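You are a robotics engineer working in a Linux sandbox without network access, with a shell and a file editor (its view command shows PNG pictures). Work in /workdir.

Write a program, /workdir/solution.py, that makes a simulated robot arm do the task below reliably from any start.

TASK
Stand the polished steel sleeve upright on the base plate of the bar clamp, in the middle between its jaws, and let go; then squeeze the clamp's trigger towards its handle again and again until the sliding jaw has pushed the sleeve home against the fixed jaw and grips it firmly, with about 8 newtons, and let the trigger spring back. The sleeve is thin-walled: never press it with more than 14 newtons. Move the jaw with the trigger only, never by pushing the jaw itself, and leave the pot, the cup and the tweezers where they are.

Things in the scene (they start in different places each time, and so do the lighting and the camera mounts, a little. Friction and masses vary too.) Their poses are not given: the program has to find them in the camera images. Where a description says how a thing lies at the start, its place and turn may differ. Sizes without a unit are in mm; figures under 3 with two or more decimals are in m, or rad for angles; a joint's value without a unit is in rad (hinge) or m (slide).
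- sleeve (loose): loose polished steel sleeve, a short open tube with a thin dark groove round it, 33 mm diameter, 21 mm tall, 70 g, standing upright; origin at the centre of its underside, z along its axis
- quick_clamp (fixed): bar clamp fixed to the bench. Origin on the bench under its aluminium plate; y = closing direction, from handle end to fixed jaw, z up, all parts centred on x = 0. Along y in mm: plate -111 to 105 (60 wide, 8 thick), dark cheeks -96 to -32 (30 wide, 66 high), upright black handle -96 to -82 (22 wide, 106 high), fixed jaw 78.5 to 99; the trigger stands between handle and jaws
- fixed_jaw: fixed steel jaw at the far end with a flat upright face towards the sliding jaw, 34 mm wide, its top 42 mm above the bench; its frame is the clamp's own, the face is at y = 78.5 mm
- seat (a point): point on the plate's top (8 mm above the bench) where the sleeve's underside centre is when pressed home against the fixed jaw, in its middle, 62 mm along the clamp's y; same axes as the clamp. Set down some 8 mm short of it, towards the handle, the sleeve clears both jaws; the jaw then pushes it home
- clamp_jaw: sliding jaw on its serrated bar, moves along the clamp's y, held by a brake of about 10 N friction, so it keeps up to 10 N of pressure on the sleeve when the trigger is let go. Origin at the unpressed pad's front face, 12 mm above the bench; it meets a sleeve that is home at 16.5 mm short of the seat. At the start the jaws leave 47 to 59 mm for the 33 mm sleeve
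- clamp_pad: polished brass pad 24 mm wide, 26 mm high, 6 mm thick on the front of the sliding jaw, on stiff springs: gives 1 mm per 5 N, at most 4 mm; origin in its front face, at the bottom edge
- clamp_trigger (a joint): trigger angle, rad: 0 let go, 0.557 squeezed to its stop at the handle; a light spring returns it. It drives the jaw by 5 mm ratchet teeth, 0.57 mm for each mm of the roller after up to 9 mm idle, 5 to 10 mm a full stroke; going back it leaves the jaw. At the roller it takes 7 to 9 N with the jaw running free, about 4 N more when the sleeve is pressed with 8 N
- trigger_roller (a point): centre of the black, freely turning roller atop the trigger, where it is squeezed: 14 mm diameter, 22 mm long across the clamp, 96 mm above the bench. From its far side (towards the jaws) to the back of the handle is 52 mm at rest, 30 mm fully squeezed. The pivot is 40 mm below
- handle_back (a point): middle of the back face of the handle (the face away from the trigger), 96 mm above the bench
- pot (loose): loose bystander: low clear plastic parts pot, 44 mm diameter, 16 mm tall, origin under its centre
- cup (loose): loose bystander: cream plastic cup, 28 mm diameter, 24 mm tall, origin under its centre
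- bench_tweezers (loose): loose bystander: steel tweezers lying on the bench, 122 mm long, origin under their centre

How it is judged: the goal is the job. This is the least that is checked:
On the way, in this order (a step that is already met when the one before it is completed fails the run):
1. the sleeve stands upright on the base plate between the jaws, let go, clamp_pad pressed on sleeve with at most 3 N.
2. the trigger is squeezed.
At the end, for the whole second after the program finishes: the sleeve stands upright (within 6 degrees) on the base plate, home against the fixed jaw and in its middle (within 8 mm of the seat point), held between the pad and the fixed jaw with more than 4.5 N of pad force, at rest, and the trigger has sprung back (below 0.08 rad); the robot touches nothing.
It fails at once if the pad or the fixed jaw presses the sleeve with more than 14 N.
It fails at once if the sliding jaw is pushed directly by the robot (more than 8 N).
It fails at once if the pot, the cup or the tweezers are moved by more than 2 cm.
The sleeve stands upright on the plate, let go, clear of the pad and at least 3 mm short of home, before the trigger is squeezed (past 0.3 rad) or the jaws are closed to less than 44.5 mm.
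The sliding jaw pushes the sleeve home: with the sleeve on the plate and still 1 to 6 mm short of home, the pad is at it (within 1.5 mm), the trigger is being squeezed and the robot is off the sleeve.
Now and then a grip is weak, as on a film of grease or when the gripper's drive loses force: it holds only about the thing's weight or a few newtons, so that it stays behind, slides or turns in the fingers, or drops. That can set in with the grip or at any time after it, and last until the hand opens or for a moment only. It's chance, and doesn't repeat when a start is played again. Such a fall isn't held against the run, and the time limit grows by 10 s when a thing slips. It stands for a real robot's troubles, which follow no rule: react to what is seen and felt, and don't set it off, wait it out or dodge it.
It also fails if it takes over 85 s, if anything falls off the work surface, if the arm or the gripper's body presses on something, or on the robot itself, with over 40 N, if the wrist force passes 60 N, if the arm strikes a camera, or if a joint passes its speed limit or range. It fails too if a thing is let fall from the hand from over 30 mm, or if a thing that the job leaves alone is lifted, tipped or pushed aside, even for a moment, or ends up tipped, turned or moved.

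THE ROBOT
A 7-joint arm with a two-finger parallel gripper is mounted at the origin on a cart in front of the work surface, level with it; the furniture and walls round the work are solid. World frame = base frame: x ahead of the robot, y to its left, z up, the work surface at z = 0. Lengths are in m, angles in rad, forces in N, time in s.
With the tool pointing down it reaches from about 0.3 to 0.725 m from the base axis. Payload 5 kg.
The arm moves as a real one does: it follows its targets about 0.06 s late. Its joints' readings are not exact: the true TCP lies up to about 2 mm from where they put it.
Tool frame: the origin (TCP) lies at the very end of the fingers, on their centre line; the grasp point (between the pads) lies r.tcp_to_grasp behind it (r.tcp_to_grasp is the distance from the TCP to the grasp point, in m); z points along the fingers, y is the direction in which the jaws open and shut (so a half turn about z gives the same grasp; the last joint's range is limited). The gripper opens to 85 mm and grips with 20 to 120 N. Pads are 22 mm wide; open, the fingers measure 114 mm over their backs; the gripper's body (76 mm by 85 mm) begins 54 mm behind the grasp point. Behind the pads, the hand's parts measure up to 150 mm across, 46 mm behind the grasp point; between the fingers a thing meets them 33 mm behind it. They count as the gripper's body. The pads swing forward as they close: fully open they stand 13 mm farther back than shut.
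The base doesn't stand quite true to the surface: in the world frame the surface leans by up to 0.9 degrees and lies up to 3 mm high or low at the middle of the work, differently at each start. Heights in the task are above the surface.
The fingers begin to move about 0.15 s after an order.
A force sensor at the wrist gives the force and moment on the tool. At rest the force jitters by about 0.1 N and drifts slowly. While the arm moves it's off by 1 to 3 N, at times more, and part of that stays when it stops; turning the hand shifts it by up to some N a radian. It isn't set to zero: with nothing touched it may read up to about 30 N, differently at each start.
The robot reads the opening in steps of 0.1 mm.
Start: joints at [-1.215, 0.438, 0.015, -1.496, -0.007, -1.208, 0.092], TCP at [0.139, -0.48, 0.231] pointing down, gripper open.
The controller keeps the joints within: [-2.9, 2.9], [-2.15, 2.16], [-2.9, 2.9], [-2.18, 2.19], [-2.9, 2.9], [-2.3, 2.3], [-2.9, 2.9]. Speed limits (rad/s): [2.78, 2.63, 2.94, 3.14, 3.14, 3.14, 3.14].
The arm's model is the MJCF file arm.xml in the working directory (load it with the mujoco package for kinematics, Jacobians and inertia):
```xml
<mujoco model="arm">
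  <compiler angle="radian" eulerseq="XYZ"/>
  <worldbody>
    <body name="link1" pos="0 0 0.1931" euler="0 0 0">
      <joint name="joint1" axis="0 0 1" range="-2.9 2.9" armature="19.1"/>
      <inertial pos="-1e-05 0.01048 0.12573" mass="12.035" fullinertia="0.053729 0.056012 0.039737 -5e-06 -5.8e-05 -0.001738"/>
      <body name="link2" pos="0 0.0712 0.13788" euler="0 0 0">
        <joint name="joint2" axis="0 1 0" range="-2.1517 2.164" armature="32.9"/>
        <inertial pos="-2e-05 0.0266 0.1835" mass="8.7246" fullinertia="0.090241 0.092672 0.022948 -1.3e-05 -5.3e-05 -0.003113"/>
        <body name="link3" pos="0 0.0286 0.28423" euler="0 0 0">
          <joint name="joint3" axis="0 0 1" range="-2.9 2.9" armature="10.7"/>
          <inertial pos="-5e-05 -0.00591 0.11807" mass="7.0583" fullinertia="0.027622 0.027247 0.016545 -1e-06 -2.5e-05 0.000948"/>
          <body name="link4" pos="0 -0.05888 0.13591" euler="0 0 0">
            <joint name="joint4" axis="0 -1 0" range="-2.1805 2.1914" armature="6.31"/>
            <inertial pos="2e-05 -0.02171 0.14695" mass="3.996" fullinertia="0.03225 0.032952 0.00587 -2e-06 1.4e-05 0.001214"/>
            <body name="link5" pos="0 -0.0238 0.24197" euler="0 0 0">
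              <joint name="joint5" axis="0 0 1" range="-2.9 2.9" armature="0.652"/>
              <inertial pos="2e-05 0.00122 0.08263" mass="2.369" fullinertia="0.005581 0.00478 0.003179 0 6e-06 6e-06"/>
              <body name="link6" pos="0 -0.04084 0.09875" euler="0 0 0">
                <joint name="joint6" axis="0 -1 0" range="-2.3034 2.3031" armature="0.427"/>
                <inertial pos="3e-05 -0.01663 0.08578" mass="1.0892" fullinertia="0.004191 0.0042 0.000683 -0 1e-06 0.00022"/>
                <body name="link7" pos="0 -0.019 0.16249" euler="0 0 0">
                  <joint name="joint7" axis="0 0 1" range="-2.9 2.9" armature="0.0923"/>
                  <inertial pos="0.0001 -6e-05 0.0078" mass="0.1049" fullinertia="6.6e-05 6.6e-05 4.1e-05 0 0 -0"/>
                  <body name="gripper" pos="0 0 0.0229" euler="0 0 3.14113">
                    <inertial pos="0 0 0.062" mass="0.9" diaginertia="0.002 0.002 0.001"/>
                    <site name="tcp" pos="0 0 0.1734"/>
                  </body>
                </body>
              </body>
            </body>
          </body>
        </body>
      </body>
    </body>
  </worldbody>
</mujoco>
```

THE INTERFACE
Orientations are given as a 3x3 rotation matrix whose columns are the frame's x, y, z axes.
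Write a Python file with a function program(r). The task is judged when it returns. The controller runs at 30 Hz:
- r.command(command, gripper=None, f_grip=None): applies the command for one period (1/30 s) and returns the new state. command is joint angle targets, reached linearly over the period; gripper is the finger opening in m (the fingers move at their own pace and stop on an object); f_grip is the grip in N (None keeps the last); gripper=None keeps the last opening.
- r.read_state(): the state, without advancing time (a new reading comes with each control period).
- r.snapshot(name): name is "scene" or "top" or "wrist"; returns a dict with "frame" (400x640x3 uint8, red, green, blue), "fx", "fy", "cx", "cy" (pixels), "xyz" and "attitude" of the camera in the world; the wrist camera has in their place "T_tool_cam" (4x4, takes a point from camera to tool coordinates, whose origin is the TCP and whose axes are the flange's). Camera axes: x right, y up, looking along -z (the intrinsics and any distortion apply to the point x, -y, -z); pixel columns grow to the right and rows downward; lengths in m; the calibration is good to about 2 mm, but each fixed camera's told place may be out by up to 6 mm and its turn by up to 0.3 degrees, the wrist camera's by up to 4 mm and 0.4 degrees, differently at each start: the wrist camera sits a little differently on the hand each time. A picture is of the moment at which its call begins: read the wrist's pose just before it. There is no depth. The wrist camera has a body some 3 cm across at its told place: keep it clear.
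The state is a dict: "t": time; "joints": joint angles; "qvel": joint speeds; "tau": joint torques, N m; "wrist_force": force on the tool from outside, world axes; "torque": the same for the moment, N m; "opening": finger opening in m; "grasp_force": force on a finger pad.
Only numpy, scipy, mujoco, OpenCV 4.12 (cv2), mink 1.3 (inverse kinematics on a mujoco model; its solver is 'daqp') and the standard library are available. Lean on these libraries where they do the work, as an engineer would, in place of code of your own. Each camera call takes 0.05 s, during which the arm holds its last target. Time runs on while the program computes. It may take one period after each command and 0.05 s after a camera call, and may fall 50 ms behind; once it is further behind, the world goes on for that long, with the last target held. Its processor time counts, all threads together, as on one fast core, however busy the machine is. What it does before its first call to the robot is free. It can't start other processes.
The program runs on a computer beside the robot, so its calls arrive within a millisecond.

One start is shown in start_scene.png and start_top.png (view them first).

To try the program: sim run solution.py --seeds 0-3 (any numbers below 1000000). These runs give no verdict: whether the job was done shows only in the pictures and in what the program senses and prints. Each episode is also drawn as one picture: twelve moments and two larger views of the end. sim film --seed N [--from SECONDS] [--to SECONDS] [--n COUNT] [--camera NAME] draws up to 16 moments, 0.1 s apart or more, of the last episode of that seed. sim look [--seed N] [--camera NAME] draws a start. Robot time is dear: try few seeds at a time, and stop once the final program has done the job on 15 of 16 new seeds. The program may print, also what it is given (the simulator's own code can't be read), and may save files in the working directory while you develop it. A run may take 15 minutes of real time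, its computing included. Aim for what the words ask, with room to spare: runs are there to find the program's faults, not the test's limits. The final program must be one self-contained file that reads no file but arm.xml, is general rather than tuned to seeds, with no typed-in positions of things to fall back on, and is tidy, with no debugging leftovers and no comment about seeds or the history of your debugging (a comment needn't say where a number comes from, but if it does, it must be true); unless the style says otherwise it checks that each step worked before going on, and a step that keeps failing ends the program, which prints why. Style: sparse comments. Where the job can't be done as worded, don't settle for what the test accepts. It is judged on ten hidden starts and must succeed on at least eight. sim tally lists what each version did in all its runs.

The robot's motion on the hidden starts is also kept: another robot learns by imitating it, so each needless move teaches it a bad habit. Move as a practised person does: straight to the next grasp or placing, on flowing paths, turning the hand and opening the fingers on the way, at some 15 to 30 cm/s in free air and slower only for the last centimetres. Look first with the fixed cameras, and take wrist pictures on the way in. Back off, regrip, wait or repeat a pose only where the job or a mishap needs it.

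View /workdir/start_scene.png

View /workdir/start_top.png

```bash
cd /workdir; ls -la; sim --help; cat arm.xml | head -5; nproc; python -c "import matplotlib, PIL"
```

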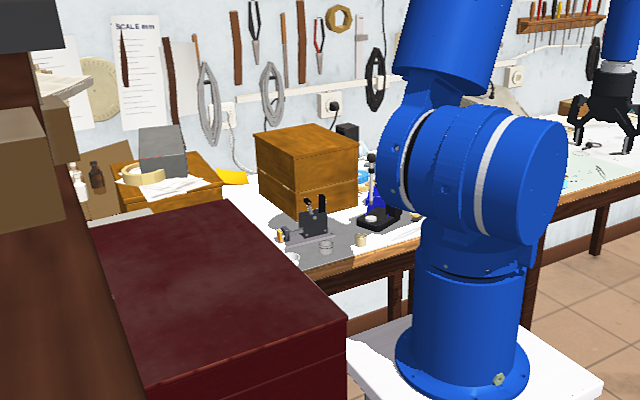

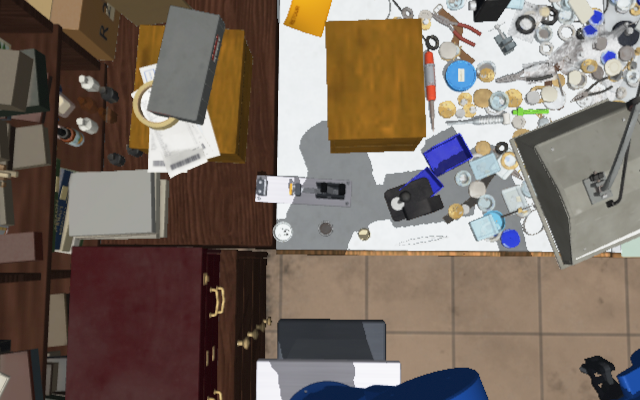

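```text
total 676
drwxr-xr-x  3 agent agent   4096 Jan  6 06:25 .
drwxr-xr-x 23 root  root    4096 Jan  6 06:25 ..
-rw-r--r--  1 agent agent   2420 Jan  1  1970 arm.xml
drwxr-xr-x  2 agent agent   4096 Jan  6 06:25 pics
-rw-r--r--  1 agent agent 352242 Jan  1  1970 start_scene.png
-rw-r--r--  1 agent agent 320810 Jan  1  1970 start_top.png
usage: sim [-h] {run,look,film,tally} ...

positional arguments:
  {run,look,film,tally}

options:
  -h, --help            show this help message and exit
<mujoco model="arm">
  <compiler angle="radian" eulerseq="XYZ"/>
  <worldbody>
    <body name="link1" pos="0 0 0.1931" euler="0 0 0">
      <joint name="joint1" axis="0 0 1" range="-2.9 2.9" armature="19.1"/>
4
Traceback (most recent call last):
  File "<string>", line 1, in <module>
    import matplotlib, PIL
ModuleNotFoundError: No module named 'matplotlib'
```

```bash
cd /workdir; for c in run look film tally; do sim $c --help; done; ls pics; for s in 0 1 2 3; do sim look --seed $s; done; ls pics
```

```text
usage: sim run [-h] [--seeds SEEDS] [--film] program

positional arguments:
  program

options:
  -h, --help     show this help message and exit
  --seeds SEEDS
  --film
usage: sim look [-h] [--seed SEED] [--camera CAMERA]

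options:
  -h, --help       show this help message and exit
  --seed SEED
  --camera CAMERA
usage: sim film [-h] [--seed SEED] [--from START] [--to STOP] [--n N]
                [--camera CAMERA]

options:
  -h, --help       show this help message and exit
  --seed SEED
  --from START
  --to STOP
  --n N
  --camera CAMERA
usage: sim tally [-h] [program]

positional arguments:
  program

options:
  -h, --help  show this help message and exit
picture: /workdir/pics/look_1.png
picture: /workdir/pics/look_2.png
picture: /workdir/pics/look_3.png
picture: /workdir/pics/look_4.png
look_1.png
look_2.png
look_3.png
look_4.png
```

View /workdir/pics/look_1.png

View /workdir/pics/look_2.png

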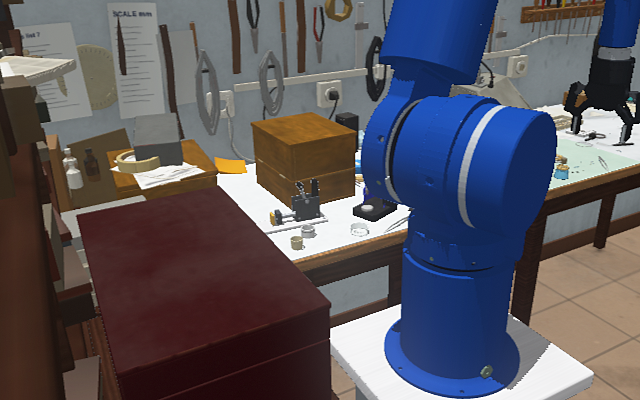

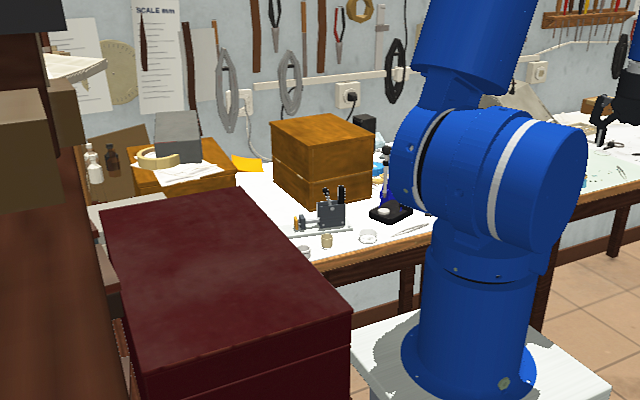

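```bash
cd /workdir; mkdir -p dev data; cat > dev/grab.py <<'E'
import pickle, numpy as np, os, glob
def program(r):
    d={n:r.snapshot(n) for n in ("top","scene","wrist")}
    d["state"]=r.read_state()
    k=len(glob.glob("data/start_*.pkl"))
    import time
    pickle.dump(d,open("data/start_%d.pkl"%(int(d["top"]["frame"].sum())),"wb"))
    np.set_printoptions(precision=4,suppress=True)
    print(int(d["top"]["frame"].sum()))
    for n in ("top","scene","wrist"): print(n,{k:v for k,v in d[n].items() if k!="frame"})
    print(d["state"], r.tcp_to_grasp, [a for a in dir(r) if a[0]!="_"])
E
sim run dev/grab.py --seeds 0-1; ls data; for s in $(seq 0 11); do sim look --seed $s --camera top; done
```

```text
seed 0: ran (1.45 s)
  peaks (forces smoothed over 0.04 s; joint_speed as a share of its limit): {'wrist_N': 0.03, 'joint_speed': 0.0}
  printed:
    85673890
    top {'fx': 614.7815577958687, 'fy': 614.7815577958687, 'cx': 325.71959131874195, 'cy': 202.06907975489614, 'xyz': array([ 0.3759, -0.0036,  1.396 ]), 'attitude': array([[ 0.0027,  0.9952, -0.0973],
           [-1.    ,  0.002 , -0.0068],
           [-0.0065,  0.0974,  0.9952]])}
    scene {'fx': 542.3652757254329, 'fy': 542.3652757254329, 'cx': 325.00283388851363, 'cy': 199.6632000545427, 'xyz': array([-0.5412,  0.4927,  0.6009]), 'attitude': array([[-0.471 ,  0.3516, -0.809 ],
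           [-0.8815, -0.2227,  0.4165],
           [-0.0338,  0.9093,  0.4148]])}
    wrist {'fx': 343.5094457075724, 'fy': 343.5094457075724, 'cx': 316.98950433926984, 'cy': 200.93355127872698, 'T_tool_cam': array([[ 0.0003,  0.9654,  0.2607,  0.0664],
           [ 1.    , -0.    , -0.0009,  0.002 ],
           [-0.0008,  0.2607, -0.9654, -0.1417],
           [ 0.    ,  0.    ,  0.    ,  1.    ]])}
    {'t': 0.15, 'joints': array([-1.2147,  0.4381,  0.0151, -1.4968, -0.0067, -1.208 ,  0.0917]), 'qvel': array([-0.0017,  0.0003,  0.0007, -0.0003,  0.002 ,  0.0022, -0.0009]), 'tau': array([ -0.2372, -72.9731,  -3.3765,  27.3465,  -1.1269,  -0.016 ,
            -0.0825]), 'wrist_force': array([  4.5052,   8.8215, -14.6433]), 'torque': array([ 0.2985, -0.0193,  0.0816]), 'grasp_force': 0.0, 'opening': 0.08540400000000001} 0.0187 ['MotionError', 'command', 'read_state', 'snapshot', 'tcp_to_grasp']
seed 1: ran (1.45 s)
  peaks (forces smoothed over 0.04 s; joint_speed as a share of its limit): {'wrist_N': 0.04, 'joint_speed': 0.0}
  printed:
    85629556
    top {'fx': 614.7815577958687, 'fy': 614.7815577958687, 'cx': 325.71959131874195, 'cy': 202.06907975489614, 'xyz': array([ 0.3926, -0.0015,  1.3899]), 'attitude': array([[-0.0192,  0.998 , -0.0607],
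           [-0.9998, -0.0188,  0.0074],
           [ 0.0063,  0.0608,  0.9981]])}
    scene {'fx': 542.3652757254329, 'fy': 542.3652757254329, 'cx': 325.00283388851363, 'cy': 199.6632000545427, 'xyz': array([-0.5177,  0.5165,  0.6084]), 'attitude': array([[-0.4434,  0.3769, -0.8132],
           [-0.8963, -0.1854,  0.4028],
           [ 0.001 ,  0.9075,  0.42  ]])}
    wrist {'fx': 343.5094457075724, 'fy': 343.5094457075724, 'cx': 316.98950433926984, 'cy': 200.93355127872698, 'T_tool_cam': array([[ 0.0003,  0.9654,  0.2607,  0.0664],
           [ 1.    , -0.    , -0.0009,  0.002 ],
           [-0.0008,  0.2607, -0.9654, -0.1417],
           [ 0.    ,  0.    ,  0.    ,  1.    ]])}
    {'t': 0.15, 'joints': array([-1.2147,  0.4381,  0.0151, -1.4968, -0.0067, -1.208 ,  0.0917]), 'qvel': array([-0.0002, -0.0016, -0.0013,  0.001 , -0.0014,  0.0011,  0.0011]), 'tau': array([  0.5978, -51.9612,  -2.998 ,  27.1862,  -1.0252,  -0.032 ,
            -0.014 ]), 'wrist_force': array([ 1.3747, -8.2744, -3.7764]), 'torque': array([ 0.0165, -0.0033,  0.0149]), 'grasp_force': 0.0, 'opening': 0.08540400000000001} 0.0187 ['MotionError', 'command', 'read_state', 'snapshot', 'tcp_to_grasp']
2 run
start_85629556.pkl
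start_85673890.pkl
picture: /workdir/pics/look_5.png
picture: /workdir/pics/look_6.png
picture: /workdir/pics/look_7.png
picture: /workdir/pics/look_8.png
picture: /workdir/pics/look_9.png
picture: /workdir/pics/look_10.png
picture: /workdir/pics/look_11.png
picture: /workdir/pics/look_12.png
picture: /workdir/pics/look_13.png
picture: /workdir/pics/look_14.png
picture: /workdir/pics/look_15.png
picture: /workdir/pics/look_16.png
```

```bash
cd /workdir; cat > dev/m.py <<'E'
import cv2,numpy as np
ims=[cv2.imread(f"pics/look_{i}.png") for i in range(5,17)]
print(ims[0].shape)
c=[cv2.resize(i[110:290,220:460],None,fx=2.5,fy=2.5,interpolation=cv2.INTER_CUBIC) for i in ims]
cv2.imwrite("dev/a.png",np.vstack([np.hstack(c[i:i+3]) for i in range(0,12,3)]))
E
python dev/m.py
```

View /workdir/dev/a.png

```text
(400, 640, 3)
```

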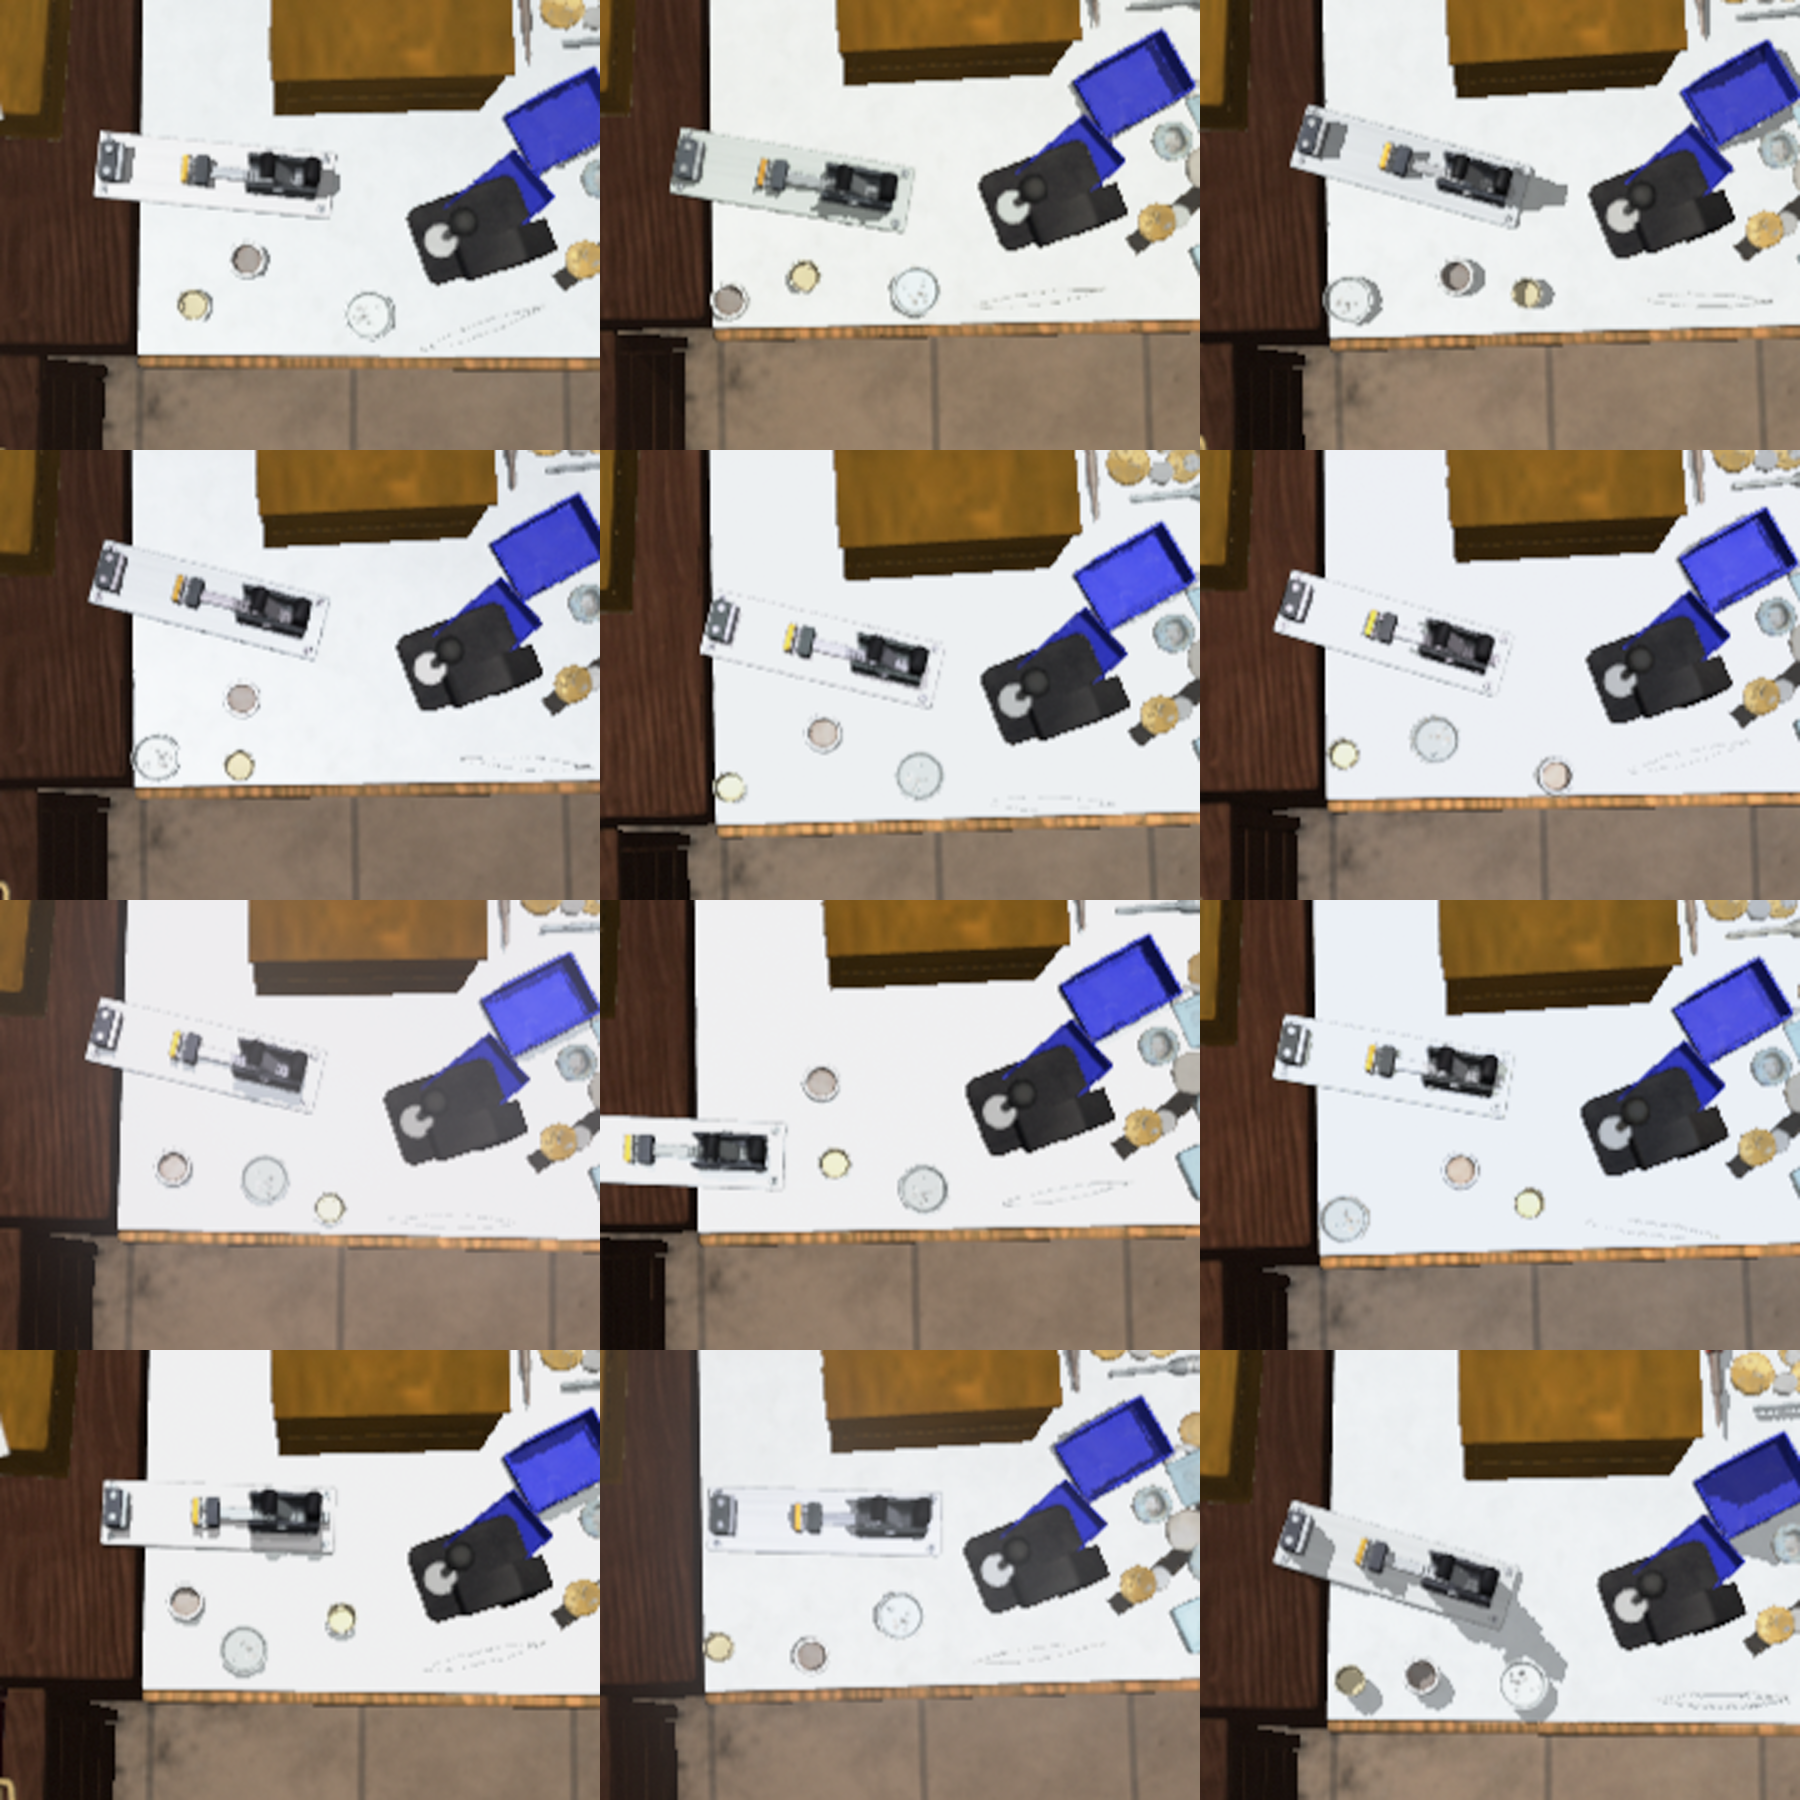

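```bash
cd /workdir; mkdir -p tops; for i in $(seq 0 11); do cp pics/look_$((i+5)).png tops/$i.png; done; for s in $(seq 12 59); do p=$(sim look --seed $s --camera top | awk '{print $2}'); mv $p tops/$s.png; done
cat > dev/m.py <<'E'
import cv2,numpy as np
ims=[cv2.imread(f"tops/{i}.png") for i in range(12,60)]
c=[cv2.resize(i[120:280,170:450],None,fx=1.15,fy=1.15,interpolation=cv2.INTER_CUBIC) for i in ims]
cv2.imwrite("dev/a.png",np.vstack([np.hstack(c[i:i+6]) for i in range(0,48,6)]))
E
python dev/m.py
```

View /workdir/dev/a.png

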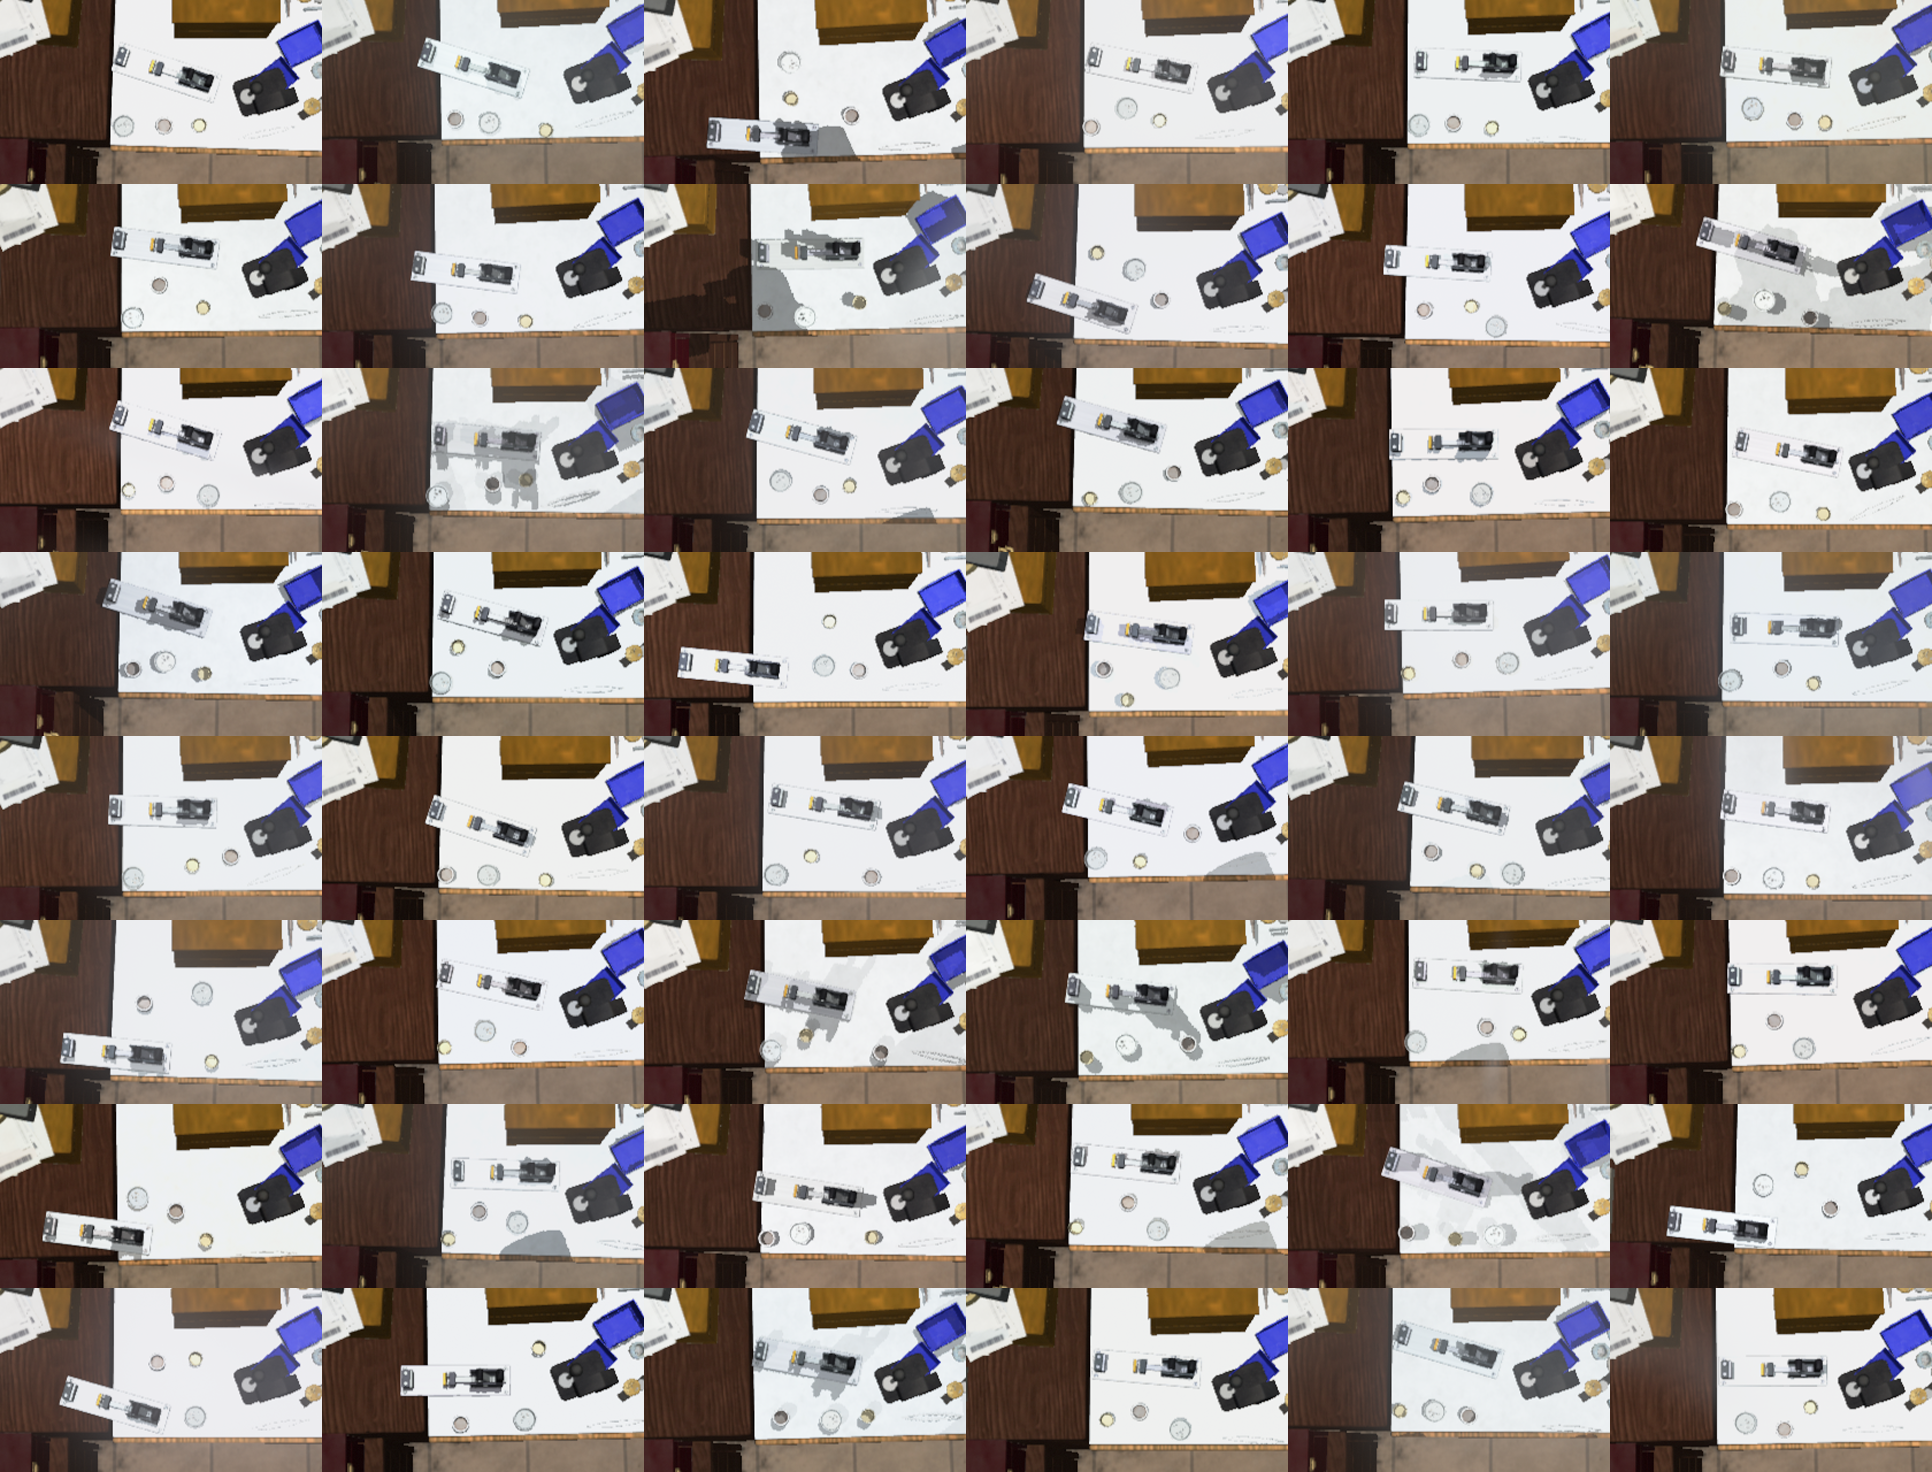

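```bash
cd /workdir; cat > dev/base.py <<'E'
import numpy as np, mujoco, mink, pickle, cv2
from scipy.spatial.transform import Rotation as Rot
np.set_printoptions(precision=4,suppress=True,linewidth=160)
M=mujoco.MjModel.from_xml_path("arm.xml"); D=mujoco.MjData(M)
def fk(q):
    D.qpos[:]=q; mujoco.mj_kinematics(M,D); mujoco.mj_comPos(M,D)
    return D.site_xpos[0].copy(), D.site_xmat[0].reshape(3,3).copy()
def down(yaw):
    c,s=np.cos(yaw),np.sin(yaw)
    return np.array([[c,s,0],[s,-c,0],[0,0,-1.]])
def ik(q,p,R):
    q=q.copy(); J=np.zeros((6,7))
    for _ in range(20):
        p0,R0=fk(q); e=np.r_[p-p0,Rot.from_matrix(R@R0.T).as_rotvec()]
        if np.abs(e).max()<1e-6: break
        mujoco.mj_jacSite(M,D,J[:3],J[3:],0); J[:,2]=0
        q+=J.T@np.linalg.solve(J@J.T+1e-6*np.eye(6),e)
    return q
def unproj(s,uv,z):
    d=s["attitude"]@np.array([(uv[0]-s["cx"])/s["fx"],-(uv[1]-s["cy"])/s["fy"],-1])
    return s["xyz"]+d*(z-s["xyz"][2])/d[2]
class A:
    def __init__(s,r):
        s.r=r; s.st=r.read_state(); s.q=np.array(s.st["joints"]); s.p,R=fk(s.q); s.yaw=np.arctan2(R[1,0],R[0,0]); s.log=[]
    def step(s,p,yaw,g=None,f=None):
        s.q=ik(s.q,p,down(yaw)); s.p=np.array(p); s.yaw=yaw; s.st=s.r.command(s.q,g,f); s.log.append((dict(s.st),s.p.copy(),g))
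    def go(s,p,yaw,T,g=None,f=None):
        p0,y0=s.p.copy(),s.yaw; n=int(T*30)
        for i in range(1,n+1):
            u=i/n; u=u**3*(10-15*u+6*u*u); s.step(p0+(np.array(p)-p0)*u,y0+(yaw-y0)*u,g,f)
    def wait(s,T,g=None,f=None):
        for _ in range(int(T*30)): s.step(s.p,s.yaw,g,f)
    def shot(s):
        st=s.r.read_state(); p,R=fk(st["joints"]); w=s.r.snapshot("wrist"); T=w["T_tool_cam"]
        w["xyz"]=p+R@T[:3,3]; w["attitude"]=R@T[:3,:3]; w["p"]=p; w["R"]=R; w["opening"]=st["opening"]; return w
E
cat > dev/t.py <<'E'
import sys; sys.path.insert(0,"dev")
from base import *
q=np.array([-1.215, 0.438, 0.015, -1.496, -0.007, -1.208, 0.092]); p,R=fk(q); print(p,R,np.arctan2(R[1,0],R[0,0]))
for yaw in np.arange(-3.14,3.2,.785):
    qq=q.copy(); y0=np.arctan2(R[1,0],R[0,0])
    for u in np.linspace(0,1,40): qq=ik(qq,p+(np.array([.45,.1,.02])-p)*u,down(y0+(yaw-y0)*u))
    print(round(yaw,2),qq)
d=pickle.load(open("data/start_85673890.pkl","rb"))
for n,uv,z in [("sleeve",(319.5,213.5),.02),("fixed",(265,174),.04),("handle",(345,180),.1),("pillar",(405,198),.12),("box",(330,142),.15),("boxb",(330,155),0),("edge",(300,252),0)]: print(n,unproj(d["top"],uv,z))
cv2.imwrite("dev/a.png",np.vstack([cv2.resize(d["scene"]["frame"][100:300,200:520,::-1],None,fx=4,fy=4,interpolation=cv2.INTER_CUBIC),cv2.resize(d["wrist"]["frame"][...,::-1],None,fx=2,fy=2)]))
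E
python dev/t.py
```

View /workdir/dev/a.png

```text
[ 0.1384 -0.4805  0.2311] [[ 0.2767 -0.961  -0.0003]
 [-0.961  -0.2767  0.0003]
 [-0.0003  0.0002 -1.    ]] -1.2904666110306366
-3.14 [ 0.3007  0.6743  0.015  -1.8592 -0.0164 -0.6083  3.4664]
-2.36 [ 0.3007  0.6743  0.015  -1.8592 -0.0164 -0.6083  2.6814]
-1.57 [ 0.3007  0.6743  0.015  -1.8592 -0.0164 -0.6083  1.8964]
-0.78 [ 0.3007  0.6743  0.015  -1.8592 -0.0164 -0.6083  1.1114]
0.0 [ 0.3007  0.6743  0.015  -1.8592 -0.0164 -0.6083  0.3264]
0.79 [ 0.3007  0.6743  0.015  -1.8592 -0.0164 -0.6083 -0.4586]
1.57 [ 0.3007  0.6743  0.015  -1.8592 -0.0164 -0.6083 -1.2436]
2.36 [ 0.3007  0.6743  0.015  -1.8592 -0.0164 -0.6083 -2.0286]
3.14 [ 0.3007  0.6743  0.015  -1.8592 -0.0164 -0.6083 -2.8136]
sleeve [0.4847 0.0197 0.02  ]
fixed [0.5711 0.1411 0.04  ]
handle [ 0.5499 -0.0356  0.1   ]
pillar [ 0.5096 -0.1602  0.12  ]
box [ 0.6219 -0.0036  0.15  ]
boxb [ 0.6212 -0.0036  0.    ]
edge [0.3987 0.0639 0.    ]
```

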